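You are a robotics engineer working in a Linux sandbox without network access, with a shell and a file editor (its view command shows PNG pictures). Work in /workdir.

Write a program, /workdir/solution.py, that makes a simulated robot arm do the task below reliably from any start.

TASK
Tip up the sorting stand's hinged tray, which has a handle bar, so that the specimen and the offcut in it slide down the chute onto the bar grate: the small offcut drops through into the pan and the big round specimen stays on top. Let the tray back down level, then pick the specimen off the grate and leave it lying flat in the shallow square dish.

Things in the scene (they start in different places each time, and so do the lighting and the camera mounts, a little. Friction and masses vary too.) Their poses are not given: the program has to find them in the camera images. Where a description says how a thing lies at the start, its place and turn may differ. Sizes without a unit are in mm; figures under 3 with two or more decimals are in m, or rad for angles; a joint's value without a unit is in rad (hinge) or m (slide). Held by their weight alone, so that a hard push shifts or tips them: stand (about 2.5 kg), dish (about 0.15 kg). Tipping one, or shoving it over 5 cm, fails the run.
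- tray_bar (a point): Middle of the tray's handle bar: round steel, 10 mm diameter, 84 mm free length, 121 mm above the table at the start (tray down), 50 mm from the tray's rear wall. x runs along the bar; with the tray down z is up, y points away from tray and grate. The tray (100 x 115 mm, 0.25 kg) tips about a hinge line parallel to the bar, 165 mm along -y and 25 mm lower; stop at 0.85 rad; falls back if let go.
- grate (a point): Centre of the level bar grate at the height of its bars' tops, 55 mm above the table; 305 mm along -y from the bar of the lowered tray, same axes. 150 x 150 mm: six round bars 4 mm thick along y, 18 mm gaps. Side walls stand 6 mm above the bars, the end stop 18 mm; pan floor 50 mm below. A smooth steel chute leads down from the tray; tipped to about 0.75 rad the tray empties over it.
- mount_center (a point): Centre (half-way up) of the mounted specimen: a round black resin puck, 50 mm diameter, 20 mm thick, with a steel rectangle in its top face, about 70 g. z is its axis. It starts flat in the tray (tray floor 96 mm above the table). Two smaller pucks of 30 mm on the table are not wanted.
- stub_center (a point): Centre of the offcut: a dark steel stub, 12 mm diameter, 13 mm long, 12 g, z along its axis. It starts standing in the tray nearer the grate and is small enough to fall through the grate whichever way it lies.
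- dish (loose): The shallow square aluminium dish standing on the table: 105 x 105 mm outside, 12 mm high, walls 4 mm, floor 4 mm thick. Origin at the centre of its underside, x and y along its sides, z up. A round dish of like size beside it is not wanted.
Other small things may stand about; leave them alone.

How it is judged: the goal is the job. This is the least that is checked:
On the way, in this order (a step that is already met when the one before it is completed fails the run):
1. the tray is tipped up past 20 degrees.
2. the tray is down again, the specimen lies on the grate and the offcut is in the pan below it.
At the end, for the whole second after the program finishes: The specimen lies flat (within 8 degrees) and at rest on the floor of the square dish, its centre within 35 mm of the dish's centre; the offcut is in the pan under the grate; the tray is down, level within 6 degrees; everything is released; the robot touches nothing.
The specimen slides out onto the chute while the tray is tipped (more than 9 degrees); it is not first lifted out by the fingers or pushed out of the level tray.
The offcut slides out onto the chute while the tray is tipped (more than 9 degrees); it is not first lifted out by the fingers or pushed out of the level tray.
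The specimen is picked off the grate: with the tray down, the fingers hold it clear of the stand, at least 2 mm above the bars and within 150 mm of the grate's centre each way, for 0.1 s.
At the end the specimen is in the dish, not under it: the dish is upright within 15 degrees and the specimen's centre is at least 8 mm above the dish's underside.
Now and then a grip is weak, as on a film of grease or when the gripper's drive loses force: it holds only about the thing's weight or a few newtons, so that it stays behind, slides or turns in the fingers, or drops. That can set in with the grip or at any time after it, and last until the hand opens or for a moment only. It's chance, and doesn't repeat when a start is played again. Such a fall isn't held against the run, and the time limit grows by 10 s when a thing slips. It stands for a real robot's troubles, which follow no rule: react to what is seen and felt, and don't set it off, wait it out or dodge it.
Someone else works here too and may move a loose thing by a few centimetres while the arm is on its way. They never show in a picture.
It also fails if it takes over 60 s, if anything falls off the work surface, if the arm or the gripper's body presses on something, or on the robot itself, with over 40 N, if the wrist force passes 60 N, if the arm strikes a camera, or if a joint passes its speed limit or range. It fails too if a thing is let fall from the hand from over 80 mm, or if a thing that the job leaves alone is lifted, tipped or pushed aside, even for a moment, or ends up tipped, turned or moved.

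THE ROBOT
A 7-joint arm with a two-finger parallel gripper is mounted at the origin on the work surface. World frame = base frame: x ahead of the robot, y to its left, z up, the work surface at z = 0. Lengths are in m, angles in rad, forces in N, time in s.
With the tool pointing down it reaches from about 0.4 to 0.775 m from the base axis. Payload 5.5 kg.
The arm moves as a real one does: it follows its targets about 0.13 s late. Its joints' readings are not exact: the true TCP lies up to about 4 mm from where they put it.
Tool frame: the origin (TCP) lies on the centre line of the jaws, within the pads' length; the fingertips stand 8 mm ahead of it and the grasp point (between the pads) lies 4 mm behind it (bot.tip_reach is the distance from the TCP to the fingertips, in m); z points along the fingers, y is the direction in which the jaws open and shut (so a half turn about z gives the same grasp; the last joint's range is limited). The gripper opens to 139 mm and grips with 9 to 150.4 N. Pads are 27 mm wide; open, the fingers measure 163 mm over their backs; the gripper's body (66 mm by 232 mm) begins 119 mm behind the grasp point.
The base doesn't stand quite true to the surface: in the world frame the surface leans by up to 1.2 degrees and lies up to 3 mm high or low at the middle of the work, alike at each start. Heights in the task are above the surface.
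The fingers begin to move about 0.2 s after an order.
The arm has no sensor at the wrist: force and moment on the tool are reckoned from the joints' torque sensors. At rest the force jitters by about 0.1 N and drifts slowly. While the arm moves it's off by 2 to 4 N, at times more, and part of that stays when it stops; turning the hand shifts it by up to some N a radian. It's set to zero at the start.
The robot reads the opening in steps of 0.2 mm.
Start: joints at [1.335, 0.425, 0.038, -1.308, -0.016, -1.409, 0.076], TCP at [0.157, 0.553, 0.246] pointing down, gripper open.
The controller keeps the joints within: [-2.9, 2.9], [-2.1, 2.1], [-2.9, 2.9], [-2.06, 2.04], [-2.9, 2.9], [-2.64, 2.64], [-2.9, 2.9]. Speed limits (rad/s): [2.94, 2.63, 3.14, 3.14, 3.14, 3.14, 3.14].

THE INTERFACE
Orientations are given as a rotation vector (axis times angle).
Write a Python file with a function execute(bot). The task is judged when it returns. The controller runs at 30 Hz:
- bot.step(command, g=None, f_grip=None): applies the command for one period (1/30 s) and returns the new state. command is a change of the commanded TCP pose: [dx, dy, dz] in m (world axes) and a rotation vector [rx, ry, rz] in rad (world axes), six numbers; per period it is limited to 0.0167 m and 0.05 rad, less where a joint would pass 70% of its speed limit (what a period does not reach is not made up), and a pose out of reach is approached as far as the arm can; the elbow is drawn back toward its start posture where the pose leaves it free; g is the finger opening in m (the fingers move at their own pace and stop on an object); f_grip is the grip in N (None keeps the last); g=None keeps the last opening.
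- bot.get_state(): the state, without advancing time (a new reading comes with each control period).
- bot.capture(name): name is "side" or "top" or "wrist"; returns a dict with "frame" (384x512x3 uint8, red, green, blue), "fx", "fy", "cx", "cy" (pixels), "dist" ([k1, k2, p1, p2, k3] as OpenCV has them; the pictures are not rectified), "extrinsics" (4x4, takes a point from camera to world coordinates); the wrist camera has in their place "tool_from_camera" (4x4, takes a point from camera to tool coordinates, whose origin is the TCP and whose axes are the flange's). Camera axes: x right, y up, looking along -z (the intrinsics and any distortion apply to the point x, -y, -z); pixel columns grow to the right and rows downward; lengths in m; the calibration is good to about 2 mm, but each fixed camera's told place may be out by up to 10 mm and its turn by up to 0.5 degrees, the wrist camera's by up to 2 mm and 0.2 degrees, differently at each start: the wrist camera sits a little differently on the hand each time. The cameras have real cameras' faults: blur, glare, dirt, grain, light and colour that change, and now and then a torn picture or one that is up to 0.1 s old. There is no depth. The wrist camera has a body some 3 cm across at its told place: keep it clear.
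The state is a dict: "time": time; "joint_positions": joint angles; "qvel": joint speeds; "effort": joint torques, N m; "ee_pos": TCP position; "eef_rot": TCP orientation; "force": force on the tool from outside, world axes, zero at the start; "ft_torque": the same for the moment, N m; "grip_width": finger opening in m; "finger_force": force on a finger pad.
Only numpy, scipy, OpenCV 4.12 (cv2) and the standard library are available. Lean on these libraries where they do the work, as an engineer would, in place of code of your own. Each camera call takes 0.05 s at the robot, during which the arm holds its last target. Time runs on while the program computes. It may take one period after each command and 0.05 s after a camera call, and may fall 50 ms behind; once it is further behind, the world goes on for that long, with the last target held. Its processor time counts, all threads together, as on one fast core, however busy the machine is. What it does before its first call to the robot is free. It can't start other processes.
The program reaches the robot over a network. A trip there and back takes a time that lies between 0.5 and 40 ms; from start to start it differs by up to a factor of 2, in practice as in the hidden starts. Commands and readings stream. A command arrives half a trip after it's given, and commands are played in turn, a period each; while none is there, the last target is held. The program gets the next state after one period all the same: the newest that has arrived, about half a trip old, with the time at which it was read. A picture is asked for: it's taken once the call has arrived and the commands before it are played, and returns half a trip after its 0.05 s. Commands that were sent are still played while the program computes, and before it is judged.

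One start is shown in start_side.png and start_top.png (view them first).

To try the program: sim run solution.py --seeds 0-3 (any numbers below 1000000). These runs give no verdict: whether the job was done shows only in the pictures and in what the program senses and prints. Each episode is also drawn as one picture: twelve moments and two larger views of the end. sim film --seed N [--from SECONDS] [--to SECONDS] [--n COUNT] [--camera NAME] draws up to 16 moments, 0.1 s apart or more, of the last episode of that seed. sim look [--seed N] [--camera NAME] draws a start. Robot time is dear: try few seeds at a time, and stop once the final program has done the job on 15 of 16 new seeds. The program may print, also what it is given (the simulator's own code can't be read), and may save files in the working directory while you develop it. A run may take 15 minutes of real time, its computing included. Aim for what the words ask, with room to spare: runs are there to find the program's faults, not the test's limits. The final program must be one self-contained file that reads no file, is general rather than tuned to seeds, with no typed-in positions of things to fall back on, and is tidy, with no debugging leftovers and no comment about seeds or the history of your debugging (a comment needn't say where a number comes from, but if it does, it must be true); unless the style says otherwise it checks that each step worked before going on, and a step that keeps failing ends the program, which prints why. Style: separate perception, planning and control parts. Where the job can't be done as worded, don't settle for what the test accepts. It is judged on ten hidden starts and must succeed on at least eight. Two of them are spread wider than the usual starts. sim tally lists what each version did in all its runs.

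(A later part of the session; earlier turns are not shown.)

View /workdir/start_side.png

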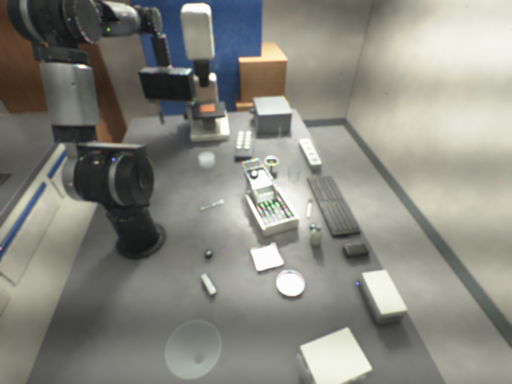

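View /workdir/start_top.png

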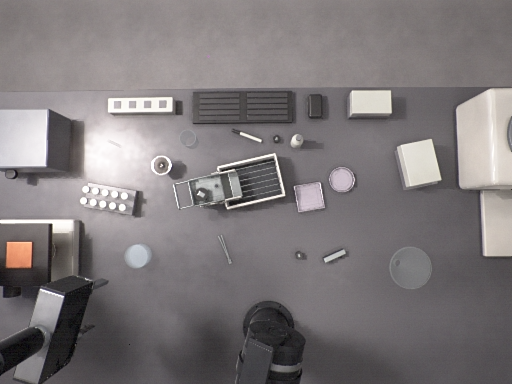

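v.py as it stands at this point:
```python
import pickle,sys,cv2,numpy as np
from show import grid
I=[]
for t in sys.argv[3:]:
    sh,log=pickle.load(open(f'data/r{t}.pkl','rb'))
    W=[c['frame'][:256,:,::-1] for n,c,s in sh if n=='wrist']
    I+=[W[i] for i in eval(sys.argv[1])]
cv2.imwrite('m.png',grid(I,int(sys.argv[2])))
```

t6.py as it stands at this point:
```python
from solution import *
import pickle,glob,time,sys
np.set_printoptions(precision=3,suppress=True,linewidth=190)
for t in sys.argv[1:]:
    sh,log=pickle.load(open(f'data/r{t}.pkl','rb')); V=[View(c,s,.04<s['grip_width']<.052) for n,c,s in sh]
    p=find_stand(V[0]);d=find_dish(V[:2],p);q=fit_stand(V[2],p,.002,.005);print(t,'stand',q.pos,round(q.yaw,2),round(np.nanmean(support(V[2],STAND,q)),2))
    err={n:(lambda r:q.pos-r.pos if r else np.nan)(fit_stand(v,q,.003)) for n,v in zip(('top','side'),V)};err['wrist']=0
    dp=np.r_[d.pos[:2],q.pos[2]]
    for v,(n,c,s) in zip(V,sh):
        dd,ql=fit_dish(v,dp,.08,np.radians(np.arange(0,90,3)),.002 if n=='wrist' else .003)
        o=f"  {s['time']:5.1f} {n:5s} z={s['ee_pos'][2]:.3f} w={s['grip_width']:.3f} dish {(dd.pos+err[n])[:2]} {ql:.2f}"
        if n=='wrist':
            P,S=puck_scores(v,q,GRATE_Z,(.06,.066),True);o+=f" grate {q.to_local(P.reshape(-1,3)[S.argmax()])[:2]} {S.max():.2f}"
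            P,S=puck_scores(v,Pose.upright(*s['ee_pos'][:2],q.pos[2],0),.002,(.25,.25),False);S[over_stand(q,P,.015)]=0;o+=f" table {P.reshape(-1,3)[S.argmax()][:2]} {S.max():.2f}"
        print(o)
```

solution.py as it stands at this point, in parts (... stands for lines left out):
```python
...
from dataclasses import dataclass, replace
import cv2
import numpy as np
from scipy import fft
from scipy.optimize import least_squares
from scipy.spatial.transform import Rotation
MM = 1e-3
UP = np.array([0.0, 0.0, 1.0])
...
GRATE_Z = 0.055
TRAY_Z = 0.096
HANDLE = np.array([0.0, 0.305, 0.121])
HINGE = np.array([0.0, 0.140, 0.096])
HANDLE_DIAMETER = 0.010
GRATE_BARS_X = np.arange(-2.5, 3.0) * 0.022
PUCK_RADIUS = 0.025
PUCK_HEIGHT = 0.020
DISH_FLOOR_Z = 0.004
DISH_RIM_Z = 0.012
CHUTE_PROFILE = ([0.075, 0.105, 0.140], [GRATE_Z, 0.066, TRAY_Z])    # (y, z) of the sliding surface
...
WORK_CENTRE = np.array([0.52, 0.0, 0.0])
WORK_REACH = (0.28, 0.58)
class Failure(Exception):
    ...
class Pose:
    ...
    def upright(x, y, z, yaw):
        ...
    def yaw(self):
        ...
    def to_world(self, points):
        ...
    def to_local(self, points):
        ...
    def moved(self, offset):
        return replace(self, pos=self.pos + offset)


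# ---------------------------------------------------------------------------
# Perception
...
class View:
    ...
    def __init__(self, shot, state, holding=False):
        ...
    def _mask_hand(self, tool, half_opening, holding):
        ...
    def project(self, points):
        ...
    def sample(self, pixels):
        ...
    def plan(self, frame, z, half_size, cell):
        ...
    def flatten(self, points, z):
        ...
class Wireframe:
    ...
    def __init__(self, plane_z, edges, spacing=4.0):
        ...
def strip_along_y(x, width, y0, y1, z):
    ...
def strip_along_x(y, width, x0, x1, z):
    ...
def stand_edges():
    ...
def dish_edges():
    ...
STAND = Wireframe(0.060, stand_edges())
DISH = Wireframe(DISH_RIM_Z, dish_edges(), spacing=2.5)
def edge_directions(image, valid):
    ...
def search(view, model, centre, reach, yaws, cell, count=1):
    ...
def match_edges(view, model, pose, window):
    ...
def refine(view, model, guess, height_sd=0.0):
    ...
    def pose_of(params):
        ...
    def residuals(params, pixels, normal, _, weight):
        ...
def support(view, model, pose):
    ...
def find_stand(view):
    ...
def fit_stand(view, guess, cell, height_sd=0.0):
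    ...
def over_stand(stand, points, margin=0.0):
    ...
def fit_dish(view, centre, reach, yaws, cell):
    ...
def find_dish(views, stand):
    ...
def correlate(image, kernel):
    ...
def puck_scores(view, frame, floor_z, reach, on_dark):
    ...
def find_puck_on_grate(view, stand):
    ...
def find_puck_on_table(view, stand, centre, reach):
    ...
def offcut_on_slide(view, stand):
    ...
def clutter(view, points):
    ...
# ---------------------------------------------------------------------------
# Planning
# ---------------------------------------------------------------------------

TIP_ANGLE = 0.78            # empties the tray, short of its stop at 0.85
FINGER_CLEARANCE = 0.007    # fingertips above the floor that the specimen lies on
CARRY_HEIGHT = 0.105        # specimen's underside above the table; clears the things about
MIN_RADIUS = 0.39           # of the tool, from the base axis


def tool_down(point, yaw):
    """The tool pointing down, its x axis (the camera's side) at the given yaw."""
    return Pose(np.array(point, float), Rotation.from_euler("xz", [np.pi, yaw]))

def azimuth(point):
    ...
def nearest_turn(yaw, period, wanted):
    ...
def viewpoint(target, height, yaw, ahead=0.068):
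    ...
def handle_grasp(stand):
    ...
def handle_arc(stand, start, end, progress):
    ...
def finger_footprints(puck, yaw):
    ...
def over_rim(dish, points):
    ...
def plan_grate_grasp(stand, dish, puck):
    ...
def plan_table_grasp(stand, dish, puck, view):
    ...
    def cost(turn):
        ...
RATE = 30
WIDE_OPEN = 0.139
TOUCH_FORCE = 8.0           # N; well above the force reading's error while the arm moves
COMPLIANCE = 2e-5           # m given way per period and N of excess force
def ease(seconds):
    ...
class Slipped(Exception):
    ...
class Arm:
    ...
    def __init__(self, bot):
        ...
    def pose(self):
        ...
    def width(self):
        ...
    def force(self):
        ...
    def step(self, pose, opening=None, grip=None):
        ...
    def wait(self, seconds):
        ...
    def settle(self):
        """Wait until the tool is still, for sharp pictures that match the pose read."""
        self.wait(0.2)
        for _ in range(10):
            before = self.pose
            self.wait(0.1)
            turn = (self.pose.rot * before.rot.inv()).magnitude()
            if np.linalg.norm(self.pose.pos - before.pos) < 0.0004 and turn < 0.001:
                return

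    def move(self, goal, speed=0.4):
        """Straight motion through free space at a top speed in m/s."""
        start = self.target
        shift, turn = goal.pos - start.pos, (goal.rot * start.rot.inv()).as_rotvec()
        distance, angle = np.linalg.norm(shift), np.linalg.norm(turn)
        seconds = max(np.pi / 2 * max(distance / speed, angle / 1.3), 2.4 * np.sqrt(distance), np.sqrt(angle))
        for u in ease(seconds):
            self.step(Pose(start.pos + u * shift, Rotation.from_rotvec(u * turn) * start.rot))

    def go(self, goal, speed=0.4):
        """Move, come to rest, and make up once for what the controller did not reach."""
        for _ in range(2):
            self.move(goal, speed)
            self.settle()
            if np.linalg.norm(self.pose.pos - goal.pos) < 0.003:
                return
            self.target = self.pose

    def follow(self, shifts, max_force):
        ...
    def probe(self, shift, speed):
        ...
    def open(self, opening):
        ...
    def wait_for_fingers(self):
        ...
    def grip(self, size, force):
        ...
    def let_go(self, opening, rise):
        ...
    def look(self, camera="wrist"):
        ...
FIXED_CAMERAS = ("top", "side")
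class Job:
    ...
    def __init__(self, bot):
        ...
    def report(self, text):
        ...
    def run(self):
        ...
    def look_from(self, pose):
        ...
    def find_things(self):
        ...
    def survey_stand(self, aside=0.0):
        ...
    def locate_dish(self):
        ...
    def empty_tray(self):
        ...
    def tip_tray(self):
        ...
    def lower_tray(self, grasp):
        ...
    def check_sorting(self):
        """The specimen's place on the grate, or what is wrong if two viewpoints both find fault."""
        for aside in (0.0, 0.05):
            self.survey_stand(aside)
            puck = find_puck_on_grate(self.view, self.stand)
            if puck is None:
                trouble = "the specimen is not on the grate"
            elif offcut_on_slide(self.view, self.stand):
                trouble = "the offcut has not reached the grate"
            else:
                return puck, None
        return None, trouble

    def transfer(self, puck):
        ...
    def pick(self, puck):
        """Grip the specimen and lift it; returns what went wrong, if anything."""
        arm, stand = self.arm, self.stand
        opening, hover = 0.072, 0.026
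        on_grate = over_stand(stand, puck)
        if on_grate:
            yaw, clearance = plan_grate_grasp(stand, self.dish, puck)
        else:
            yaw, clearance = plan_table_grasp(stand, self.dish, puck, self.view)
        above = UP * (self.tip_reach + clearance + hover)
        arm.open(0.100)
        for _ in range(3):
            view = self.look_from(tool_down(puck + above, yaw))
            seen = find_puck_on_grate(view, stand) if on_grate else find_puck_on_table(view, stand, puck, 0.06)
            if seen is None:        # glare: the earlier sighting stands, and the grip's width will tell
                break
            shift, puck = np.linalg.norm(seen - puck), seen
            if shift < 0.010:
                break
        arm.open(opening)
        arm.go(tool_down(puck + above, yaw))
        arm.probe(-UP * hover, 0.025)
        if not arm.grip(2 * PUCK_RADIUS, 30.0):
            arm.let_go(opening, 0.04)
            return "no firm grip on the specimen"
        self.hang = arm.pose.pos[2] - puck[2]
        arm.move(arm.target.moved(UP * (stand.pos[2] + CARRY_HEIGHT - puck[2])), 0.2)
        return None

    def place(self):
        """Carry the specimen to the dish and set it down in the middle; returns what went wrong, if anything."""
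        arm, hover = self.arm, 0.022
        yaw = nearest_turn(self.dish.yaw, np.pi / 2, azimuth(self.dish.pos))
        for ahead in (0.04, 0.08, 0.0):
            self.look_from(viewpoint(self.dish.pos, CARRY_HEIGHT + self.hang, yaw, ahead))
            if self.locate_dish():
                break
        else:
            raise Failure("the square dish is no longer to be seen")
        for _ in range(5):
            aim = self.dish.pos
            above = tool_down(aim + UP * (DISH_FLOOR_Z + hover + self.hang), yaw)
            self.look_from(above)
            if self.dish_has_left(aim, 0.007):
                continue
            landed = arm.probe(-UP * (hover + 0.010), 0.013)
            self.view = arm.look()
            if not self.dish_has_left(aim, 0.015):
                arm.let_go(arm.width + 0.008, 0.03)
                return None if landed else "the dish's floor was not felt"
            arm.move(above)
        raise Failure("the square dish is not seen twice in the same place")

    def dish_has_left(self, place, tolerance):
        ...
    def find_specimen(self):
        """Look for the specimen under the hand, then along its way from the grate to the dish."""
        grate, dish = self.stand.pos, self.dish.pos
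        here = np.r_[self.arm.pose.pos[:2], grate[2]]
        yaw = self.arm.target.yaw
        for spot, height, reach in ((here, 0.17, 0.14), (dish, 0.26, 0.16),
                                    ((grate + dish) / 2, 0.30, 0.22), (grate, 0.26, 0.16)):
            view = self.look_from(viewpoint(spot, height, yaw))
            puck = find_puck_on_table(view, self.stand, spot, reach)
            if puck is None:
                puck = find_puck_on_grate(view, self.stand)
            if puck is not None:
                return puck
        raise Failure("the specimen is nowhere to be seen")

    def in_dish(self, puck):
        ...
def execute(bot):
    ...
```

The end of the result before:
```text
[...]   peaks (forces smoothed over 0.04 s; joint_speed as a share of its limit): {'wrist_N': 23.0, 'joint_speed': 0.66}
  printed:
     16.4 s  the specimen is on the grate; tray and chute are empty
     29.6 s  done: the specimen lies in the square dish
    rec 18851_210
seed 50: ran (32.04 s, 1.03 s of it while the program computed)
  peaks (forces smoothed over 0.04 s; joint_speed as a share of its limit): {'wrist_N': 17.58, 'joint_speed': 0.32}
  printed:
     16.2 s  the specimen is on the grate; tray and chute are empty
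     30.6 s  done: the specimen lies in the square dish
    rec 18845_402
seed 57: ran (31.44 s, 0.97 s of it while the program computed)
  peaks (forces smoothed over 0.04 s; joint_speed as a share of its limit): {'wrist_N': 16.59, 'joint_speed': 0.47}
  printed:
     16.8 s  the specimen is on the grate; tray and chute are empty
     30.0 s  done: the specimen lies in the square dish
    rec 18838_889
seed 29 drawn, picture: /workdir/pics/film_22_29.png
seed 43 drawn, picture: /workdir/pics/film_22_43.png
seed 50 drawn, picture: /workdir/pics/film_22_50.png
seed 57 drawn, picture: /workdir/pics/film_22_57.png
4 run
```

```bash
cd /workdir; python3 v.py "[1,2,3,-3,-2,-1]" 3 18752_404 18839_184 18851_210 18845_402; python3 t6.py 18752_404; cat > jv.py <<'E'
import pickle,glob,numpy as np
np.set_printoptions(precision=2,suppress=True,linewidth=170)
for f in sorted(glob.glob('data/r18*.pkl')):
    sh,log=pickle.load(open(f,'rb'));S=[l[3] for l in log]
    v=np.array([s['qvel'] for s in S])/[2.94,2.63,3.14,3.14,3.14,3.14,3.14];q=np.array([s['joint_positions'] for s in S])
    i,j=np.unravel_index(np.abs(v).argmax(),v.shape)
    rel=[l[3] for l in log if l[1] and .055<l[1]<.06]
    print(f,round(abs(v[i,j]),2),j,round(S[i]['time'],1),q.min(0),q.max(0),'release z',[round(r['ee_pos'][2],4) for r in rel],'min r',min(np.hypot(*s['ee_pos'][:2]) for s in S).round(3))
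E
python3 jv.py
```

View /workdir/m.png

```text
18752_404 stand [ 0.532 -0.052  0.006] -0.15 0.99
    0.1 top   z=0.246 w=0.139 dish [ 0.502 -0.397] 0.96
    0.1 side  z=0.246 w=0.139 dish [ 0.507 -0.402] 0.99
    3.6 wrist z=0.286 w=0.139 dish [ 0.557 -0.317] 0.00 grate [-0.01   0.053] -0.07 table [ 0.604 -0.188] 0.28
   16.6 wrist z=0.292 w=0.139 dish [ 0.564 -0.315] 0.00 grate [-0.001 -0.007] 0.84 table [ 0.61  -0.184] 0.32
   19.2 wrist z=0.103 w=0.100 dish [ 0.419 -0.476] 0.00 grate [-0.    -0.009] 0.60 table [ 0.718 -0.1  ] 0.24
   25.7 wrist z=0.176 w=0.139 dish [ 0.503 -0.404] 1.00 grate [-0.011 -0.055] 0.10 table [ 0.476 -0.168] 0.56
   26.9 wrist z=0.266 w=0.139 dish [ 0.502 -0.405] 1.00 grate [ 0.013 -0.054] 0.16 table [ 0.476 -0.168] 0.53
   28.6 wrist z=0.306 w=0.139 dish [ 0.505 -0.404] 1.00 grate [-0.058 -0.052] -0.09 table [ 0.48  -0.167] 0.53
   30.8 wrist z=0.050 w=0.100 dish [ 0.573 -0.324] 0.00 grate [-0.06  -0.066] 0.00 table [ 0.48  -0.169] 0.71
   36.1 wrist z=0.126 w=0.050 dish [ 0.502 -0.405] 1.00 grate [-0.06  -0.066] 0.00 table [ 0.567 -0.509] 0.14
   37.6 wrist z=0.048 w=0.050 dish [ 0.502 -0.405] 1.00 grate [-0.06  -0.066] 0.00 table [ 0.572 -0.511] 0.10
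   39.8 wrist z=0.021 w=0.049 dish [ 0.502 -0.405] 1.00 grate [-0.06  -0.066] 0.00 table [ 0.518 -0.395] 0.11
   42.1 wrist z=0.176 w=0.139 dish [ 0.502 -0.405] 1.00 grate [-0.06  -0.066] 0.00 table [ 0.503 -0.402] 1.13
data/r18016_560.pkl 0.49 6 19.6 [-0.4   0.2  -0.36 -1.63 -0.14 -1.43 -0.25] [ 1.33  0.83  0.21 -1.16  0.17 -0.98  1.45] release z [np.float64(0.0253)] min r 0.443
data/r18120_581.pkl 0.4 6 26.5 [-0.69  0.22 -0.37 -1.89 -0.05 -1.47 -0.72] [ 1.33  0.65  0.1  -1.21  0.16 -0.77  1.41] release z [np.float64(0.0208)] min r 0.442
data/r18191_463.pkl 0.31 6 17.1 [-0.63  0.26 -0.33 -1.57 -0.09 -1.46  0.08] [ 1.33  0.84  0.12 -1.09  0.16 -1.    1.55] release z [np.float64(0.0398)] min r 0.467
data/r18264_255.pkl 0.46 6 28.9 [-0.25  0.1  -0.41 -1.92 -0.08 -1.41 -0.16] [ 1.33  0.71  0.13 -1.31  0.17 -0.86  1.75] release z [np.float64(0.0252)] min r 0.41
data/r18623_635.pkl 0.5 6 29.5 [-0.41  0.25 -0.34 -1.71 -0.17 -1.45 -0.25] [ 1.33  0.86  0.26 -1.05  0.16 -0.94  1.94] release z [np.float64(0.0242)] min r 0.486
data/r18752_404.pkl 0.55 6 23.0 [-0.79  0.2  -0.41 -1.78 -0.1  -1.49 -0.6 ] [ 1.33  0.74  0.18 -1.25  0.16 -0.81  1.62] release z [np.float64(0.0213)] min r 0.433
data/r18838_889.pkl 0.47 6 22.9 [-0.67  0.15 -0.45 -1.67 -0.18 -1.43 -0.59] [ 1.33  0.86  0.28 -1.09  0.17 -0.96  1.48] release z [np.float64(0.0263)] min r 0.409
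data/r18839_184.pkl 0.48 6 23.0 [-0.63  0.12 -0.48 -1.68 -0.06 -1.43 -0.4 ] [ 1.33  0.66  0.13 -1.31  0.17 -0.94  1.44] release z [np.float64(0.0244)] min r 0.392
data/r18845_402.pkl 0.32 6 17.4 [-0.67  0.22 -0.32 -1.81 -0.04 -1.47  0.01] [ 1.33  0.65  0.06 -1.22  0.15 -0.8   1.39] release z [np.float64(0.0204)] min r 0.434
data/r18851_210.pkl 0.66 6 22.2 [-0.62  0.07 -0.48 -1.87 -0.02 -1.41 -0.55] [ 1.33  0.52  0.04 -1.31  0.18 -0.76  1.23] release z [np.float64(0.0148)] min r 0.371
```

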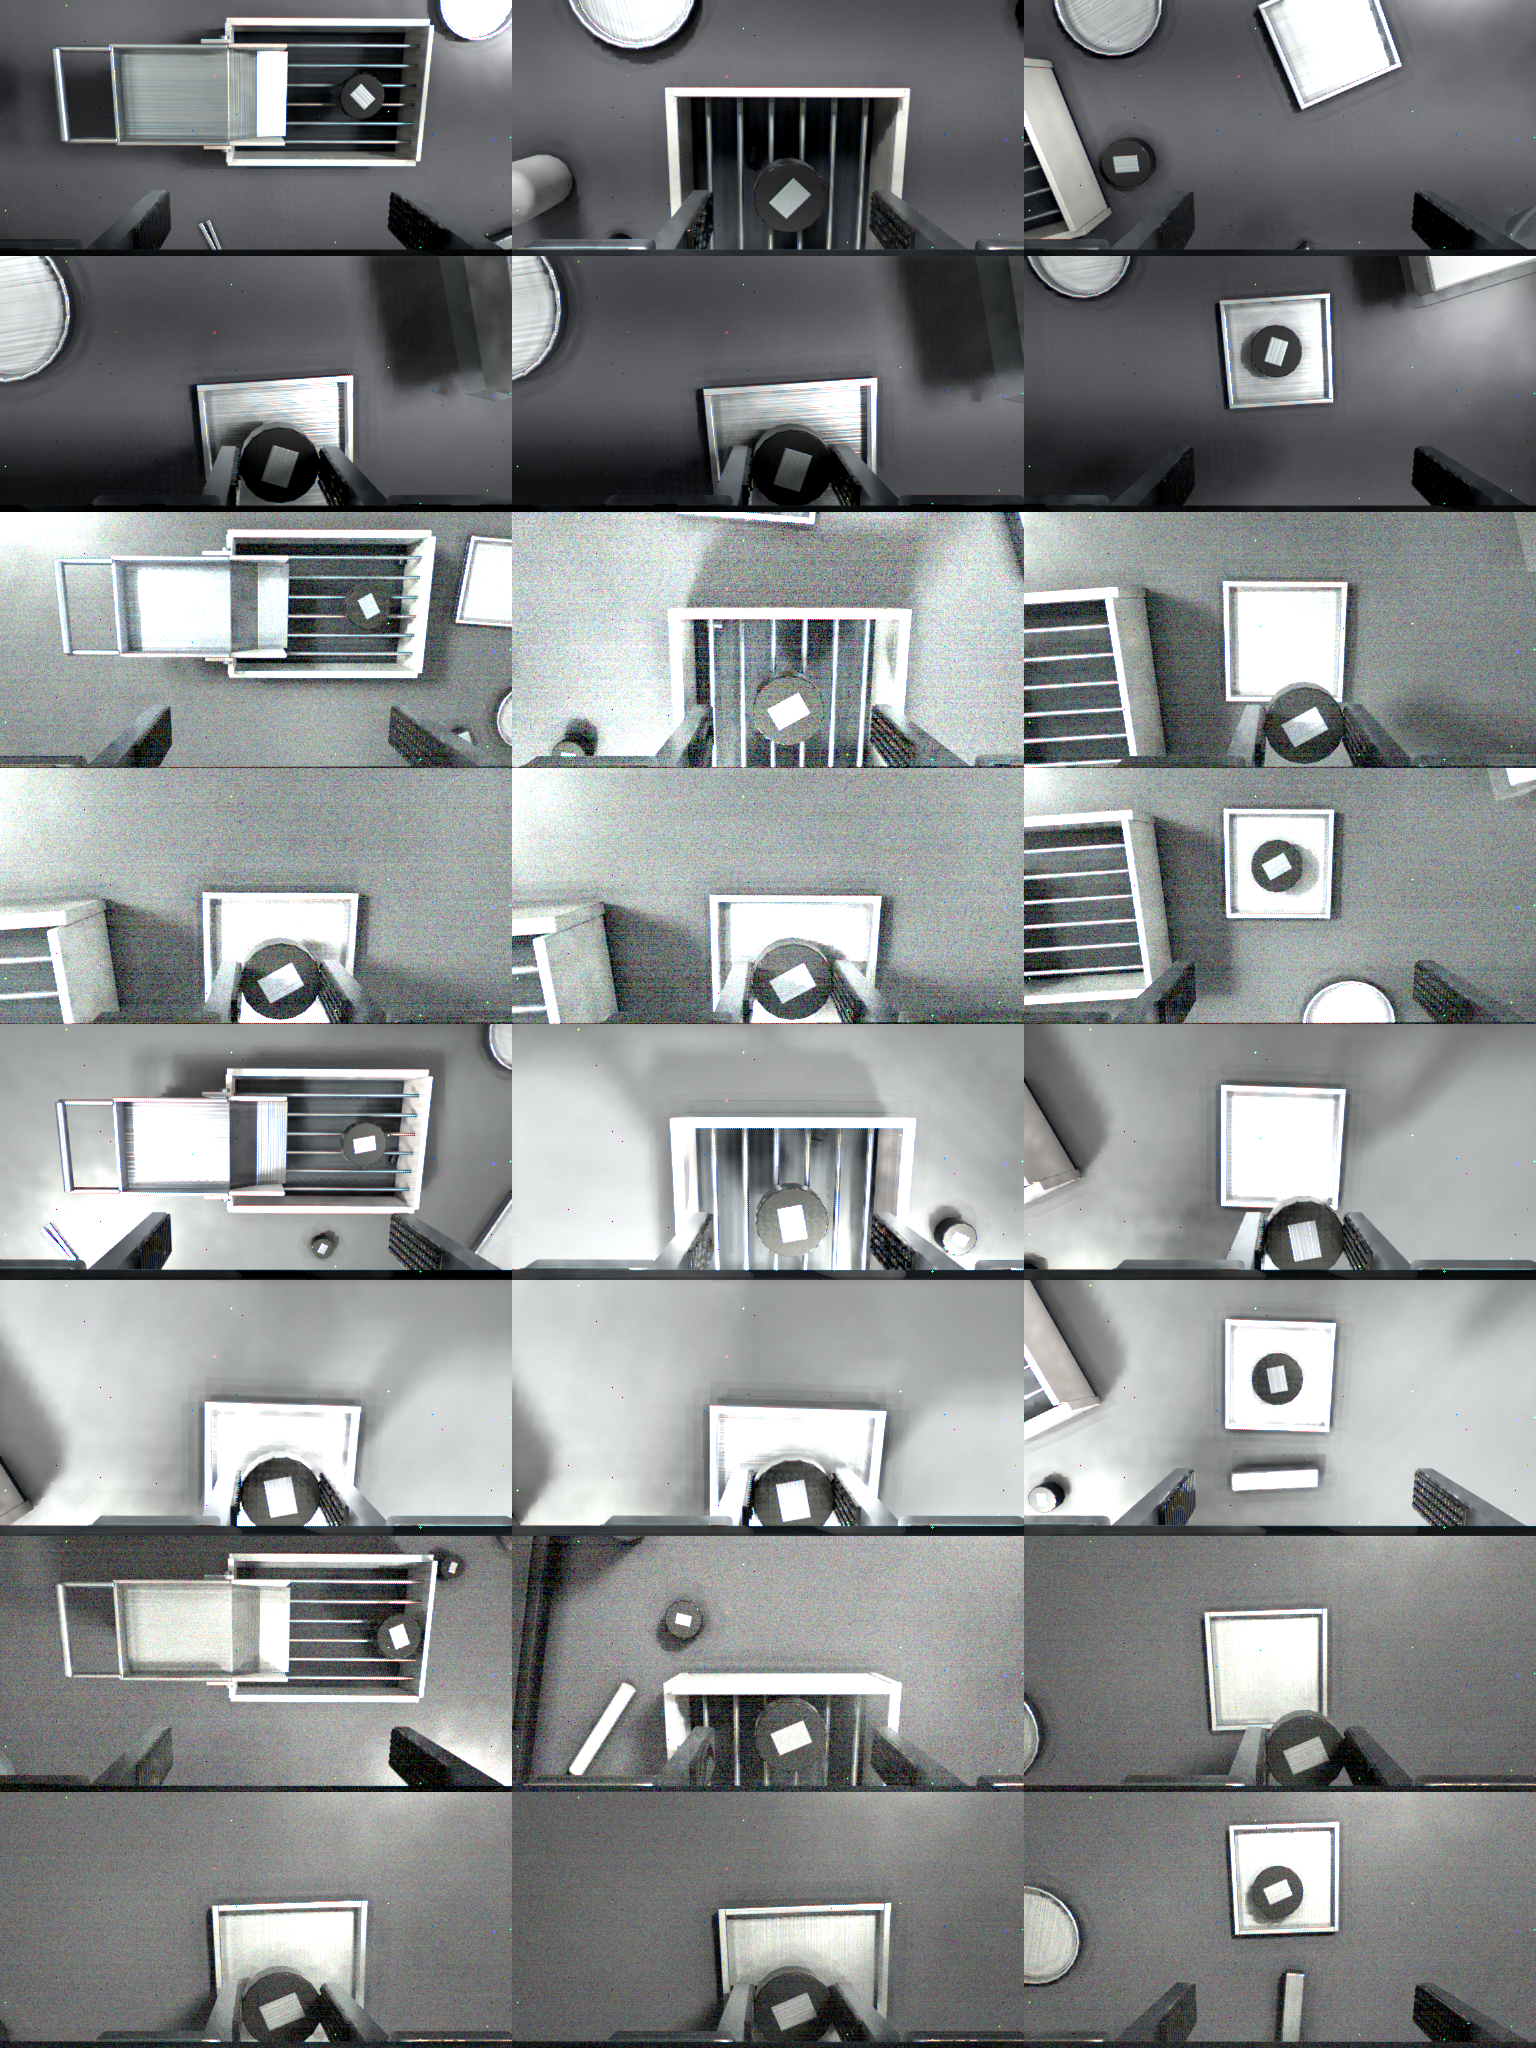

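```bash
cd /workdir; python3 - <<'E'
s=open('solution.py').read()
def rep(a,b):
    global s
    assert s.count(a)==1,a
    s=s.replace(a,b)
def block(a,b,new):
    global s
    i=s.index(a);j=s.index(b,i);s=s[:i]+new+s[j:]
rep("MIN_RADIUS = 0.39 ","OVERTRAVEL = 0.018          # how far below its expected height a floor is felt for\nMIN_RADIUS = 0.39 ")
rep("(hover + 0.010), 0.013","(hover + OVERTRAVEL), 0.013")
rep('''        arm.probe(-UP * hover, 0.025)
''','''        touched = arm.probe(-UP * hover, 0.025)
        if not touched and not on_grate and clearance < DISH_RIM_Z:     # the table leans: feel for it
            if arm.probe(-UP * OVERTRAVEL, 0.013):
                puck = np.r_[puck[:2], arm.pose.pos[2] - self.tip_reach]
                arm.move(arm.target.moved(UP * 0.003))
''')
rep("angle / 1.3)","angle / 1.2)")
rep('''            if np.linalg.norm(self.pose.pos - goal.pos) < 0.003:
''','''            if self.pose.is_near(goal, 0.003, 0.02):
''')
rep('''            turn = (self.pose.rot * before.rot.inv()).magnitude()
            if np.linalg.norm(self.pose.pos - before.pos) < 0.0004 and turn < 0.001:
''','''            if self.pose.is_near(before, 0.0004, 0.001):
''')
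rep('''        return replace(self, pos=self.pos + offset)
''','''        return replace(self, pos=self.pos + offset)

    def is_near(self, other, distance, angle):
        return np.linalg.norm(self.pos - other.pos) < distance and (self.rot * other.rot.inv()).magnitude() < angle
''')
rep("for aside in (0.0, 0.05):","for aside in (0.0, 0.07, 0.15):")
rep("if two viewpoints both find fault","if every viewpoint finds fault")
block("        for spot, height, reach in","            if puck is None:\n                puck = find_puck_on_grate",'''        for spot, height in ((here, 0.17), ((grate + dish) / 2, 0.30), (dish, 0.26), (grate, 0.26)):
            view = self.look_from(viewpoint(spot, height, yaw))
            puck = find_puck_on_table(view, self.stand, spot, 0.22)
''')
open('solution.py','w').write(s)
E
cat solution.py; awk 'length>120' solution.py
```

```text
"""Tip the sorting tray, then move the specimen from the grate to the square dish.

Perception fits wire-frame models to the camera pictures, planning turns the
poses found into tool poses, control moves the arm, and the job at the end
strings them together and checks each step.  Lengths are in m unless noted.
"""
from dataclasses import dataclass, replace

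import cv2
import numpy as np
from scipy import fft
from scipy.optimize import least_squares
from scipy.spatial.transform import Rotation

MM = 1e-3
UP = np.array([0.0, 0.0, 1.0])

# The stand's frame: origin on the table under the grate's centre, y toward the handle.
GRATE_Z = 0.055
TRAY_Z = 0.096
HANDLE = np.array([0.0, 0.305, 0.121])
HINGE = np.array([0.0, 0.140, 0.096])
HANDLE_DIAMETER = 0.010
GRATE_BARS_X = np.arange(-2.5, 3.0) * 0.022
PUCK_RADIUS = 0.025
PUCK_HEIGHT = 0.020
DISH_FLOOR_Z = 0.004
DISH_RIM_Z = 0.012
CHUTE_PROFILE = ([0.075, 0.105, 0.140], [GRATE_Z, 0.066, TRAY_Z])    # (y, z) of the sliding surface

# The part of the table that is searched: about what the arm reaches in front of its base.
WORK_CENTRE = np.array([0.52, 0.0, 0.0])
WORK_REACH = (0.28, 0.58)


class Failure(Exception):
    """A step cannot be completed; the message says why."""


@dataclass(frozen=True)
class Pose:
    """Place and orientation of a thing, or of the tool, in the world."""
    pos: np.ndarray
    rot: Rotation

    @staticmethod
    def upright(x, y, z, yaw):
        return Pose(np.array([x, y, z]), Rotation.from_rotvec(UP * yaw))

    @property
    def yaw(self):
        x_axis = self.rot.apply([1.0, 0.0, 0.0])
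        return np.arctan2(x_axis[1], x_axis[0])

    def to_world(self, points):
        return np.asarray(points) @ self.rot.as_matrix().T + self.pos

    def to_local(self, points):
        return (np.asarray(points) - self.pos) @ self.rot.as_matrix()

    def moved(self, offset):
        return replace(self, pos=self.pos + offset)

    def is_near(self, other, distance, angle):
        return np.linalg.norm(self.pos - other.pos) < distance and (self.rot * other.rot.inv()).magnitude() < angle


# ---------------------------------------------------------------------------
# Perception
# ---------------------------------------------------------------------------

class View:
    """One rectified picture, its camera model, and a mask of what the hand does not hide."""

    def __init__(self, shot, state, holding=False):
        self.gray = cv2.cvtColor(shot["frame"], cv2.COLOR_RGB2GRAY).astype(np.float32)
        self.K = np.array([[shot["fx"], 0, shot["cx"]], [0, shot["fy"], shot["cy"]], [0, 0, 1.0]])
        if np.any(shot["dist"]):
            self.gray = cv2.undistort(self.gray, self.K, np.asarray(shot["dist"], float))
        on_wrist = "tool_from_camera" in shot
        mount = np.asarray(shot["tool_from_camera" if on_wrist else "extrinsics"])
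        pos, rot = mount[:3, 3], Rotation.from_matrix(mount[:3, :3] * [1, -1, -1])
        self.mask = np.zeros(self.gray.shape, np.uint8)
        self.mask[2:-2, 2:-2] = 1
        if on_wrist:
            tool = Pose(np.asarray(state["ee_pos"]), Rotation.from_rotvec(state["eef_rot"]))
            self.camera = Pose(tool.to_world(pos), tool.rot * rot)
            self._mask_hand(tool, state["grip_width"] / 2, holding)
        else:
            self.camera = Pose(pos, rot)

    def _mask_hand(self, tool, half_opening, holding):
        inner, outer = half_opening - 0.004, half_opening + 0.018
        boxes = [((-0.030, 0.030), (-0.12, 0.12), (-0.16, -0.123)),
                 ((-0.017, 0.017), (inner, outer), (-0.12, 0.010)),
                 ((-0.017, 0.017), (-outer, -inner), (-0.12, 0.010))]
        if holding:
            boxes.append(((-0.031, 0.031), (-0.028, 0.028), (-0.006, 0.018)))
        for box in boxes:
            corners = np.stack(np.meshgrid(*box), -1).reshape(-1, 3)
            pixels = self.project(tool.to_world(corners)).round().astype(np.int32)
            cv2.fillConvexPoly(self.mask, cv2.convexHull(pixels), 0)

    def project(self, points):
        """Pixels of world points of shape (..., 3)."""
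        local = self.camera.to_local(points)
        return local[..., :2] / local[..., 2:] @ self.K[:2, :2] + self.K[:2, 2]

    def sample(self, pixels):
        """Grey values at pixels of shape (n, m, 2), and where they are valid."""
        pixels = pixels.astype(np.float32)
        return (cv2.remap(self.gray, pixels, None, cv2.INTER_LINEAR, borderMode=cv2.BORDER_REPLICATE),
                cv2.remap(self.mask, pixels, None, cv2.INTER_NEAREST) > 0)

    def plan(self, frame, z, half_size, cell):
        """The picture laid onto the plane z of a frame: rows along x, columns along y."""
        half = np.round(np.asarray(half_size) / cell).astype(int)
        x, y = np.mgrid[-half[0]:half[0] + 1, -half[1]:half[1] + 1] * cell
        return self.sample(self.project(frame.to_world(np.stack([x, y, np.full_like(x, z)], -1))))

    def flatten(self, points, z):
        """Where the sight lines to world points cross the level plane z."""
        rays = points - self.camera.pos
        return self.camera.pos + rays * ((z - self.camera.pos[2]) / rays[:, 2:])


class Wireframe:
    """Points along a thing's straight edges, each with the direction of its brighter side."""

    def __init__(self, plane_z, edges, spacing=4.0):
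        """edges: (start, end, toward the bright side) in mm; plane_z: height of most of them."""
        self.plane_z = plane_z
        points, along, bright, edge_ids = [], [], [], []
        for i, (start, end, side) in enumerate(edges):
            length = np.linalg.norm(np.subtract(end, start))
            count = int(length / spacing) + 1
            points.append(np.linspace(start, end, count) * MM)
            along += [np.subtract(end, start) / length] * count
            bright += [side] * count
            edge_ids += [i] * count
        self.points = np.vstack(points)
        self.middle = (self.points.min(0) + self.points.max(0)) / 2 * [1, 1, 0]
        self.along, self.bright, self.edge_ids = np.array(along), np.array(bright, float), np.array(edge_ids)


def strip_along_y(x, width, y0, y1, z):
    return [((x + s * width / 2, y0, z), (x + s * width / 2, y1, z), (-s, 0, 0)) for s in (-1, 1)]


def strip_along_x(y, width, x0, x1, z):
    return [((x0, y + s * width / 2, z), (x1, y + s * width / 2, z), (0, -s, 0)) for s in (-1, 1)]


def stand_edges():
    """The stand with its tray down; sizes that the task omits are measured from pictures."""
    edges = strip_along_x(-78, 6, -72, 72, 73)                      # end stop
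    edges += strip_along_x(305, 7, -40, 40, 122)                    # handle bar
    edges += strip_along_x(252.5, 3, -44, 44, 118)                  # tray's rear wall
    edges.append(((-44, 75, 56), (44, 75, 56), (0, 1, 0)))          # chute's lip
    for x in GRATE_BARS_X / MM:
        edges += strip_along_y(x, 3, -60, 65, 53)
    for s in (-1, 1):
        edges += strip_along_y(79 * s, 8, -72, 138, 61)             # side wall
        edges += strip_along_y(50 * s, 4, 82, 134, 105.5)             # chute's wall
        edges += strip_along_y(47.5 * s, 3, 150, 246, 119)          # tray's side wall
        edges += strip_along_y(44.5 * s, 4, 260, 298, 122)            # handle's arm
    return edges


def dish_edges():
    """The outside of the square dish's rim."""
    return [edge for s in (-1, 1) for edge in (
        ((52.5 * s, -50, 12), (52.5 * s, 50, 12), (-s, 0, 0)),
        ((-50, 52.5 * s, 12), (50, 52.5 * s, 12), (0, -s, 0)))]


STAND = Wireframe(0.060, stand_edges())
DISH = Wireframe(DISH_RIM_Z, dish_edges(), spacing=2.5)


def edge_directions(image, valid):
    """Gradient as rows + i * columns, scaled so that each clear edge has about unit length."""
    smooth = cv2.GaussianBlur(image, (0, 0), 0.7)
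    gradient = (cv2.Sobel(smooth, cv2.CV_32F, 0, 1) + 1j * cv2.Sobel(smooth, cv2.CV_32F, 1, 0)) / 8 * valid
    return (gradient / (np.abs(gradient) + 4.0)).astype(np.complex64)


def search(view, model, centre, reach, yaws, cell, count=1):
    """The best upright poses with the model's middle within reach (x, y) of centre."""
    radius = int(1.2 * np.linalg.norm((model.points - model.middle)[:, :2], axis=1).max() / cell) + 2
    steps = np.round(np.asarray(reach) / cell).astype(int)
    image, valid = view.plan(Pose.upright(*centre, 0.0), model.plane_z, (steps + radius) * cell, cell)
    shape = [fft.next_fast_len(n) for n in image.shape]
    spectrum = fft.fft2(edge_directions(image, valid), shape)
    scores = []
    for yaw in yaws:
        pose = Pose.upright(*centre, yaw)
        flat = view.flatten(pose.to_world(model.points - model.middle), centre[2] + model.plane_z)
        cells = np.clip(np.round((flat - centre)[:, :2] / cell).astype(int) + radius, 0, 2 * radius)
        template = np.zeros(shape, np.complex64)
        np.add.at(template, tuple(cells.T), pose.rot.apply(model.bright) @ [1, 1j, 0])
        scores.append(fft.ifft2(spectrum * fft.fft2(template).conj()).real[:2 * steps[0] + 1, :2 * steps[1] + 1])
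    best, best_yaw = np.max(scores, 0), np.argmax(scores, 0)
    poses = []
    for _ in range(count):
        row, col = np.unravel_index(best.argmax(), best.shape)
        pose = Pose.upright(*(centre + np.r_[(np.array([row, col]) - steps) * cell, 0]), yaws[best_yaw[row, col]])
        poses.append(pose.moved(-pose.rot.apply(model.middle)))
        cv2.circle(best, (int(col), int(row)), int(0.04 / cell), -1e9, -1)
    return poses


def match_edges(view, model, pose, window):
    """For each model point, the picture's edge within a window (pixels) across the model's edge.

    Returns the edge's pixel, the unit normal, whether the point is in sight, and a weight of 0 to 1.
    """
    pixels = view.project(pose.to_world(model.points))
    tangent = view.project(pose.to_world(model.points + model.along * MM)) - pixels
    normal = tangent[:, ::-1] * [1, -1] / np.linalg.norm(tangent, axis=1, keepdims=True)
    to_bright = view.project(pose.to_world(model.points + model.bright * MM)) - pixels
    normal *= np.sign(np.sum(normal * to_bright, 1, keepdims=True))
    offsets = np.arange(-window - 1, window + 1.01, 0.25)
    lines = pixels[:, None] + offsets[:, None] * normal[:, None]
    sideways = (normal[:, ::-1] * [1, -1])[:, None]
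    profiles, valid = zip(*(view.sample(lines + k * sideways) for k in (-1, 0, 1)))
    profile = np.mean(profiles, 0)
    slope, offsets = (profile[:, 8:] - profile[:, :-8]) / 2, offsets[4:-4]
    peak = np.argmax(slope * (1 - 0.3 * (offsets / window) ** 2), 1)
    strength = np.maximum(slope[np.arange(len(peak)), peak], 0)
    seen = valid[1].all(1)
    weight = strength ** 2 / (strength ** 2 + 4.0 ** 2) * seen * (np.abs(offsets[peak]) < window)
    return pixels + offsets[peak, None] * normal, normal, seen, weight


def refine(view, model, guess, height_sd=0.0):
    """Robust least-squares fit of an upright model to the edges near a guessed pose.

    The height may leave the guess by about height_sd.
    """
    start, scale = np.r_[guess.pos, guess.yaw], np.array([0.02, 0.02, height_sd, 0.1])

    def pose_of(params):
        return Pose.upright(*(start + params * scale))

    def residuals(params, pixels, normal, _, weight):
        projected = view.project(pose_of(params).to_world(model.points))
        return np.r_[np.sum((projected - pixels) * normal, 1) * weight, 0.7 * params]

    params = np.zeros(4)
    for window in (3, 2, 2):
        matches = match_edges(view, model, pose_of(params), window)
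        params = least_squares(residuals, params, args=matches, loss="soft_l1", f_scale=0.7, max_nfev=5).x
    return pose_of(params)


def support(view, model, pose):
    """Per model edge, the share of its visible length that the picture shows; NaN if hidden."""
    _, _, seen, weight = match_edges(view, model, pose, 1.5)
    visible = np.bincount(model.edge_ids, seen)
    enough = visible > 0.25 * np.bincount(model.edge_ids)
    return np.where(enough, np.bincount(model.edge_ids, weight) / np.maximum(visible, 1), np.nan)


def find_stand(view):
    """The stand's rough pose from a fixed camera's picture of the whole work area; or None."""
    yaws = np.radians(np.arange(0, 360, 4))
    pose = refine(view, STAND, search(view, STAND, WORK_CENTRE, WORK_REACH, yaws, 0.004)[0])
    return pose if np.nanmean(support(view, STAND, pose)) > 0.6 else None


def fit_stand(view, guess, cell, height_sd=0.0):
    """The stand's pose, given a guess good to a few centimetres; or None."""
    yaws = guess.yaw + np.radians(np.arange(-6, 6.1, 1.5))
    pose = search(view, STAND, guess.to_world(STAND.middle), (0.05, 0.05), yaws, cell)[0]
    for _ in range(2):
        pose = refine(view, STAND, pose, height_sd)
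    return pose if np.nanmean(support(view, STAND, pose)) > 0.35 else None


def over_stand(stand, points, margin=0.0):
    """Which world points lie within a margin of the stand's outline, seen from above."""
    local = stand.to_local(points)
    x, y = local[..., 0], local[..., 1]
    half_width = np.where(y < 0.145 + margin, 0.083, 0.060)
    return (np.abs(x) < half_width + margin) & (y > -0.081 - margin) & (y < 0.310 + margin)


def fit_dish(view, centre, reach, yaws, cell):
    """The square dish near centre: its pose, and the share of its visible outline that is found."""
    pose = refine(view, DISH, search(view, DISH, centre, (reach, reach), yaws, cell)[0])
    sides = support(view, DISH, pose)
    return pose, np.nanmean(sides) if np.isfinite(sides).sum() >= 3 else 0.0


def find_dish(views, stand):
    """The square dish that the fixed cameras together show best, anywhere off the stand; or None."""
    best, best_quality = None, 0.6
    for view in views:
        for guess in search(view, DISH, WORK_CENTRE, WORK_REACH, np.radians(np.arange(0, 90, 5)), 0.003, count=4):
            if over_stand(stand, guess.pos):
                continue
            yaws = guess.yaw + np.radians([-4, 0, 4])
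            quality = np.mean([fit_dish(other, guess.pos, 0.03, yaws, 0.003)[1] for other in views])
            if quality > best_quality:
                best, best_quality = guess, quality
    return best


def correlate(image, kernel):
    """The real part of the correlation of two arrays that may be complex."""
    return sum(cv2.filter2D(part(image).astype(np.float32), -1, part(kernel).astype(np.float32))
               for part in (np.real, np.imag))


def puck_scores(view, frame, floor_z, reach, on_dark):
    """How much each place on the level floor_z of a frame looks like the specimen's.

    The specimen shows as a round outline around a plain ring and, glare apart, a
    bright insert.  Its outline must be dark inside, except on a dark ground.
    Returns the places in the world and their scores.
    """
    rim = round(PUCK_RADIUS / MM)
    size = rim + 3
    field = edge_directions(*view.plan(frame, floor_z + PUCK_HEIGHT, np.add(reach, size * MM), MM))
    rows, cols = np.mgrid[-size:size + 1, -size:size + 1]
< truncated lines 327-481 >
...lf.state["ee_pos"]), Rotation.from_rotvec(self.state["eef_rot"]))

    @property
    def width(self):
        return self.state["grip_width"]

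    @property
    def force(self):
        return np.array(self.state["force"])

    def step(self, pose, opening=None, grip=None):
        command = np.r_[pose.pos - self.target.pos, (pose.rot * self.target.rot.inv()).as_rotvec()]
        self.state = self.bot.step(command, opening, grip)
        self.target = pose
        if self.held_width and self.width < 0.65 * self.held_width:
            self.held_width = None
            raise Slipped

    def wait(self, seconds):
        for _ in range(round(seconds * RATE)):
            self.step(self.target)

    def settle(self):
        """Wait until the tool is still, for sharp pictures that match the pose read."""
        self.wait(0.2)
        for _ in range(10):
            before = self.pose
            self.wait(0.1)
            if self.pose.is_near(before, 0.0004, 0.001):
                return

    def move(self, goal, speed=0.4):
        """Straight motion through free space at a top speed in m/s."""
        start = self.target
        shift, turn = goal.pos - start.pos, (goal.rot * start.rot.inv()).as_rotvec()
        distance, angle = np.linalg.norm(shift), np.linalg.norm(turn)
        seconds = max(np.pi / 2 * max(distance / speed, angle / 1.2), 2.4 * np.sqrt(distance), np.sqrt(angle))
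        for u in ease(seconds):
            self.step(Pose(start.pos + u * shift, Rotation.from_rotvec(u * turn) * start.rot))

    def go(self, goal, speed=0.4):
        """Move, come to rest, and make up once for what the controller did not reach."""
        for _ in range(2):
            self.move(goal, speed)
            self.settle()
            if self.pose.is_near(goal, 0.003, 0.02):
                return
            self.target = self.pose

    def follow(self, shifts, max_force):
        """Pass through one shift from here per period, giving way to forces beyond max_force."""
        start, rest, given = self.target, self.force, np.zeros(3)
        for shift in shifts:
            push = self.force - rest
            given += COMPLIANCE * push * (1 - max_force / max(np.linalg.norm(push), max_force))
            self.step(start.moved(shift + given))

    def probe(self, shift, speed):
        """Creep along shift; on touching something, stop there and return True."""
        start, rest = self.target, self.force
        distance = np.linalg.norm(shift)
        direction = shift / distance
        steps = int(distance / speed * RATE) + 1
        lag = 5
        for i in range(1, steps + lag):
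            self.step(start.moved(shift * min(i / steps, 1)))
            if (rest - self.force) @ direction > TOUCH_FORCE:
                reached = (self.pose.pos - start.pos) @ direction
                self.step(start.moved(direction * (reached - 0.001)))
                return True
        return False

    def open(self, opening):
        """Order an opening, without waiting for it."""
        self.held_width = None
        self.step(self.target, opening)

    def wait_for_fingers(self):
        self.wait(0.3)
        widths = []
        while len(widths) < 2 * RATE and (len(widths) < 4 or np.ptp(widths[-4:]) > 0.0005):
            self.step(self.target)
            widths.append(self.width)

    def grip(self, size, force):
        """Close on a thing of a known size, anew if the grip feels weak; True if it is held firmly."""
        opening = self.width
        for _ in range(2):
            self.step(self.target, 0.0, force)
            self.wait_for_fingers()
            if abs(self.width - size) > 0.004:
                break
            if self.state["finger_force"] > 0.5 * force:
                self.held_width = self.width
                return True
            self.open(opening)
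            self.wait_for_fingers()
        return False

    def let_go(self, opening, rise):
        """Open the fingers, back straight up, and open them wide to clear the camera's view."""
        self.open(opening)
        self.wait_for_fingers()
        self.move(self.target.moved(UP * rise))
        self.open(WIDE_OPEN)

    def look(self, camera="wrist"):
        shot = self.bot.capture(camera)
        self.state = self.bot.get_state()
        return View(shot, self.state, holding=self.held_width is not None)


# ---------------------------------------------------------------------------
# The job
# ---------------------------------------------------------------------------

FIXED_CAMERAS = ("top", "side")


class Job:
    """The steps of the task, and what has been seen so far."""

    def __init__(self, bot):
        self.arm = Arm(bot)
        self.tip_reach = bot.tip_reach
        self.stand = None
        self.dish = None
        self.view = None            # the latest wrist picture
        self.hang = None            # from the tool down to the held specimen's underside
        self.camera_error = {}      # per fixed camera: true place less the place it shows

    def report(self, text):
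        print(f"{self.arm.state['time']:5.1f} s  {text}")

    def run(self):
        self.find_things()
        self.transfer(self.empty_tray())
        self.report("done: the specimen lies in the square dish")

    def look_from(self, pose):
        self.arm.go(pose)
        self.view = self.arm.look()
        return self.view

    def find_things(self):
        """Find stand and dish with the fixed cameras, and correct those by the wrist camera."""
        for _ in range(4):
            views = [self.arm.look(camera) for camera in FIXED_CAMERAS]
            self.stand = find_stand(views[0]) or find_stand(views[1])
            self.dish = self.stand and find_dish(views, self.stand)
            if self.dish:
                break
        else:
            raise Failure(f"the {'square dish' if self.stand else 'stand'} is not to be seen")
        self.survey_stand()
        self.dish = Pose.upright(*self.dish.pos[:2], self.stand.pos[2], self.dish.yaw)
        for camera, view in zip(FIXED_CAMERAS, views):
            shown = fit_stand(view, self.stand, 0.003)
            if shown:
                self.camera_error[camera] = self.stand.pos - shown.pos

    def survey_stand(self, aside=0.0):
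        """Measure the stand from above; a step aside moves glare and lens dirt in the picture."""
        middle = self.stand.to_world(STAND.middle)
        yaw = nearest_turn(self.stand.yaw, np.pi, azimuth(middle))
        for extra in (0.0, 0.04, -0.08):
            target = middle - self.stand.rot.apply([0, aside + extra, 0])
            stand = fit_stand(self.look_from(viewpoint(target, 0.285, yaw)), self.stand, 0.002, height_sd=0.005)
            if stand:
                self.stand = stand
                return
        raise Failure("the wrist camera cannot make out the stand")

    def locate_dish(self):
        """Update the dish, which may have been moved; True if a camera shows it.

        A faint outline is enough to confirm the known place, but not to change it.
        """
        reach, yaws = 0.08, np.radians(np.arange(0, 90, 3))
        fits = [fit_dish(self.view, self.dish.pos, reach, yaws, 0.002)]
        if fits[0][1] < 0.85:
            for camera, error in self.camera_error.items():
                shown, quality = fit_dish(self.arm.look(camera), self.dish.pos, reach, yaws, 0.003)
                fits.append((shown.moved(error), quality))
        dish, quality = max(fits, key=lambda fit: fit[1])
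        if quality > 0.75:
            self.dish = dish
            return True
        return any(quality > 0.5 and np.linalg.norm(dish.pos - self.dish.pos) < 0.01 for dish, quality in fits)

    def empty_tray(self):
        """Tip the tray until both things have left it; returns the specimen's place on the grate."""
        for _ in range(4):
            trouble = self.tip_tray()
            if trouble:
                self.survey_stand()
            else:
                puck, trouble = self.check_sorting()
                if not trouble:
                    self.report("the specimen is on the grate; tray and chute are empty")
                    return puck
            self.report(trouble)
        raise Failure(f"the tray could not be emptied: {trouble}")

    def tip_tray(self):
        """Tip the tray by its handle and let it down again; returns what went wrong, if anything."""
        arm, grasp = self.arm, handle_grasp(self.stand)
        opening, hover = 0.045, 0.030
        arm.open(opening)
        arm.go(grasp.moved(UP * hover))
        try:
            if arm.probe(-UP * hover, 0.03):
                return "the fingers met something on the way to the handle"
            if not arm.grip(HANDLE_DIAMETER, 18.0):
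                return "no firm grip on the handle"
            arm.follow(handle_arc(self.stand, 0.0, TIP_ANGLE, ease(3.0)), 10.0)
            arm.wait(0.7)
            return self.lower_tray(grasp)
        except Slipped:
            return "the handle slipped from the fingers"
        finally:
            arm.let_go(opening, 0.04)

    def lower_tray(self, grasp):
        """Lead the tray down until it is felt to rest; returns what went wrong, if anything."""
        arm, near_level = self.arm, 0.06
        try:
            arm.follow(handle_arc(self.stand, TIP_ANGLE, near_level, ease(1.8)), 10.0)
            arm.wait(0.2)
            arm.probe(handle_arc(self.stand, near_level, -0.03, [1.0])[0], 0.012)
        except Slipped:
            self.report("the handle slipped on the way down; the tray falls back by itself")
            return None
        return "the tray did not come down" if arm.pose.pos[2] - grasp.pos[2] > 0.014 else None

    def check_sorting(self):
        """The specimen's place on the grate, or what is wrong if every viewpoint finds fault."""
        for aside in (0.0, 0.07, 0.15):
            self.survey_stand(aside)
            puck = find_puck_on_grate(self.view, self.stand)
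            if puck is None:
                trouble = "the specimen is not on the grate"
            elif offcut_on_slide(self.view, self.stand):
                trouble = "the offcut has not reached the grate"
            else:
                return puck, None
        return None, trouble

    def transfer(self, puck):
        """Move the specimen to the dish, fetching it again from wherever it ends up."""
        for _ in range(5):
            try:
                trouble = self.pick(puck) or self.place()
            except Slipped:
                trouble = "the specimen slipped from the fingers"
                self.arm.let_go(0.075, 0.03)
            puck = self.find_specimen()
            if self.in_dish(puck):
                return
            trouble = trouble or "the specimen does not lie well inside the dish"
            self.report(trouble)
        raise Failure(f"the specimen could not be put in the dish: {trouble}")

    def pick(self, puck):
        """Grip the specimen and lift it; returns what went wrong, if anything."""
        arm, stand = self.arm, self.stand
        opening, hover = 0.072, 0.026
        on_grate = over_stand(stand, puck)
        if on_grate:
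            yaw, clearance = plan_grate_grasp(stand, self.dish, puck)
        else:
            yaw, clearance = plan_table_grasp(stand, self.dish, puck, self.view)
        above = UP * (self.tip_reach + clearance + hover)
        arm.open(0.100)
        for _ in range(3):
            view = self.look_from(tool_down(puck + above, yaw))
            seen = find_puck_on_grate(view, stand) if on_grate else find_puck_on_table(view, stand, puck, 0.06)
            if seen is None:        # glare: the earlier sighting stands, and the grip's width will tell
                break
            shift, puck = np.linalg.norm(seen - puck), seen
            if shift < 0.010:
                break
        arm.open(opening)
        arm.go(tool_down(puck + above, yaw))
        touched = arm.probe(-UP * hover, 0.025)
        if not touched and not on_grate and clearance < DISH_RIM_Z:     # the table leans: feel for it
            if arm.probe(-UP * OVERTRAVEL, 0.013):
                puck = np.r_[puck[:2], arm.pose.pos[2] - self.tip_reach]
                arm.move(arm.target.moved(UP * 0.003))
        if not arm.grip(2 * PUCK_RADIUS, 30.0):
            arm.let_go(opening, 0.04)
            return "no firm grip on the specimen"
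        self.hang = arm.pose.pos[2] - puck[2]
        arm.move(arm.target.moved(UP * (stand.pos[2] + CARRY_HEIGHT - puck[2])), 0.2)
        return None

    def place(self):
        """Carry the specimen to the dish and set it down in the middle; returns what went wrong, if anything."""
        arm, hover = self.arm, 0.022
        yaw = nearest_turn(self.dish.yaw, np.pi / 2, azimuth(self.dish.pos))
        for ahead in (0.04, 0.08, 0.0):
            self.look_from(viewpoint(self.dish.pos, CARRY_HEIGHT + self.hang, yaw, ahead))
            if self.locate_dish():
                break
        else:
            raise Failure("the square dish is no longer to be seen")
        for _ in range(5):
            aim = self.dish.pos
            above = tool_down(aim + UP * (DISH_FLOOR_Z + hover + self.hang), yaw)
            self.look_from(above)
            if self.dish_has_left(aim, 0.007):
                continue
            landed = arm.probe(-UP * (hover + OVERTRAVEL), 0.013)
            self.view = arm.look()
            if not self.dish_has_left(aim, 0.015):
                arm.let_go(arm.width + 0.008, 0.03)
                return None if landed else "the dish's floor was not felt"
            arm.move(above)
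        raise Failure("the square dish is not seen twice in the same place")

    def dish_has_left(self, place, tolerance):
        return self.locate_dish() and np.linalg.norm(self.dish.pos - place) > tolerance

    def find_specimen(self):
        """Look for the specimen under the hand, then along its way from the grate to the dish."""
        grate, dish = self.stand.pos, self.dish.pos
        here = np.r_[self.arm.pose.pos[:2], grate[2]]
        yaw = self.arm.target.yaw
        for spot, height in ((here, 0.17), ((grate + dish) / 2, 0.30), (dish, 0.26), (grate, 0.26)):
            view = self.look_from(viewpoint(spot, height, yaw))
            puck = find_puck_on_table(view, self.stand, spot, 0.22)
            if puck is None:
                puck = find_puck_on_grate(view, self.stand)
            if puck is not None:
                return puck
        raise Failure("the specimen is nowhere to be seen")

    def in_dish(self, puck):
        """Whether the specimen is clear of the dish's walls, and so flat on its floor."""
        if np.linalg.norm(puck - self.dish.pos) < 0.15:
            self.locate_dish()
        return np.abs(self.dish.to_local(puck)[:2]).max() < 0.021


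def execute(bot):
    cv2.setNumThreads(1)
    job = Job(bot)
    try:
        job.run()
    except Failure as failure:
        job.report(f"stopped: {failure}")
```

```bash
cd /workdir; python3 - <<'E'
s=open('solution.py').read()
def rep(a,b):
    global s
    assert s.count(a)==1,a
    s=s.replace(a,b)
rep("105.5)             #","105.5)           #")
rep("298, 122)            #","298, 122)          #")
rep('''        for _ in range(5):
            aim = self.dish.pos''','''        for tolerance in (0.007, 0.007, 0.010, 0.015):      # the cameras disagree by some millimetres
            aim = self.dish.pos''')
rep("dish_has_left(aim, 0.007)","dish_has_left(aim, tolerance)")
open('solution.py','w').write(s)
E
(cat solution.py rec.py; echo "MODES=[(2,53)]"; cat inj.py) > i2.py; sim run i2.py --seeds 51; sim run solution.py --seeds 1000-1003
```

```text
seed 51: ran (39.01 s, 0.84 s of it while the program computed)
  peaks (forces smoothed over 0.04 s; joint_speed as a share of its limit): {'wrist_N': 58.65, 'joint_speed': 0.38}
  printed:
    inject (2, 53)
     15.8 s  the specimen is on the grate; tray and chute are empty
     24.9 s  the specimen slipped from the fingers
     37.6 s  done: the specimen lies in the square dish
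    rec 19056_976
seed 51 drawn, picture: /workdir/pics/film_23_51.png
1 run
seed 1000: ran (31.27 s, 0.87 s of it while the program computed)
  peaks (forces smoothed over 0.04 s; joint_speed as a share of its limit): {'wrist_N': 15.14, 'joint_speed': 0.34}; upsets: ['dish was moved 30 mm at 17.5 s']
  printed:
     16.4 s  the specimen is on the grate; tray and chute are empty
     29.8 s  done: the specimen lies in the square dish
seed 1001: stopped at 59.62 s: the force at the wrist passed 60 N (59.62 s, 1.91 s of it while the program computed)
  peaks (forces smoothed over 0.04 s; joint_speed as a share of its limit): {'wrist_N': 62.55, 'joint_speed': 0.7}
  printed:
     15.9 s  the specimen is on the grate; tray and chute are empty
     23.4 s  the specimen slipped from the fingers
     35.6 s  the specimen slipped from the fingers
     48.2 s  no firm grip on the specimen
     57.6 s  no firm grip on the specimen
seed 1002: ran (30.79 s, 0.91 s of it while the program computed)
  peaks (forces smoothed over 0.04 s; joint_speed as a share of its limit): {'wrist_N': 18.28, 'joint_speed': 0.52}
  printed:
     16.0 s  the specimen is on the grate; tray and chute are empty
     29.3 s  done: the specimen lies in the square dish
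seed 1003: ran (30.21 s, 0.82 s of it while the program computed)
  peaks (forces smoothed over 0.04 s; joint_speed as a share of its limit): {'wrist_N': 14.3, 'joint_speed': 0.54}; upsets: ['dish was moved 34 mm at 21.7 s']
  printed:
     15.6 s  the specimen is on the grate; tray and chute are empty
     28.7 s  done: the specimen lies in the square dish
seed 1000 drawn, picture: /workdir/pics/film_27_1000.png
seed 1001 drawn, picture: /workdir/pics/film_27_1001.png
seed 1002 drawn, picture: /workdir/pics/film_27_1002.png
seed 1003 drawn, picture: /workdir/pics/film_27_1003.png
4 run
```

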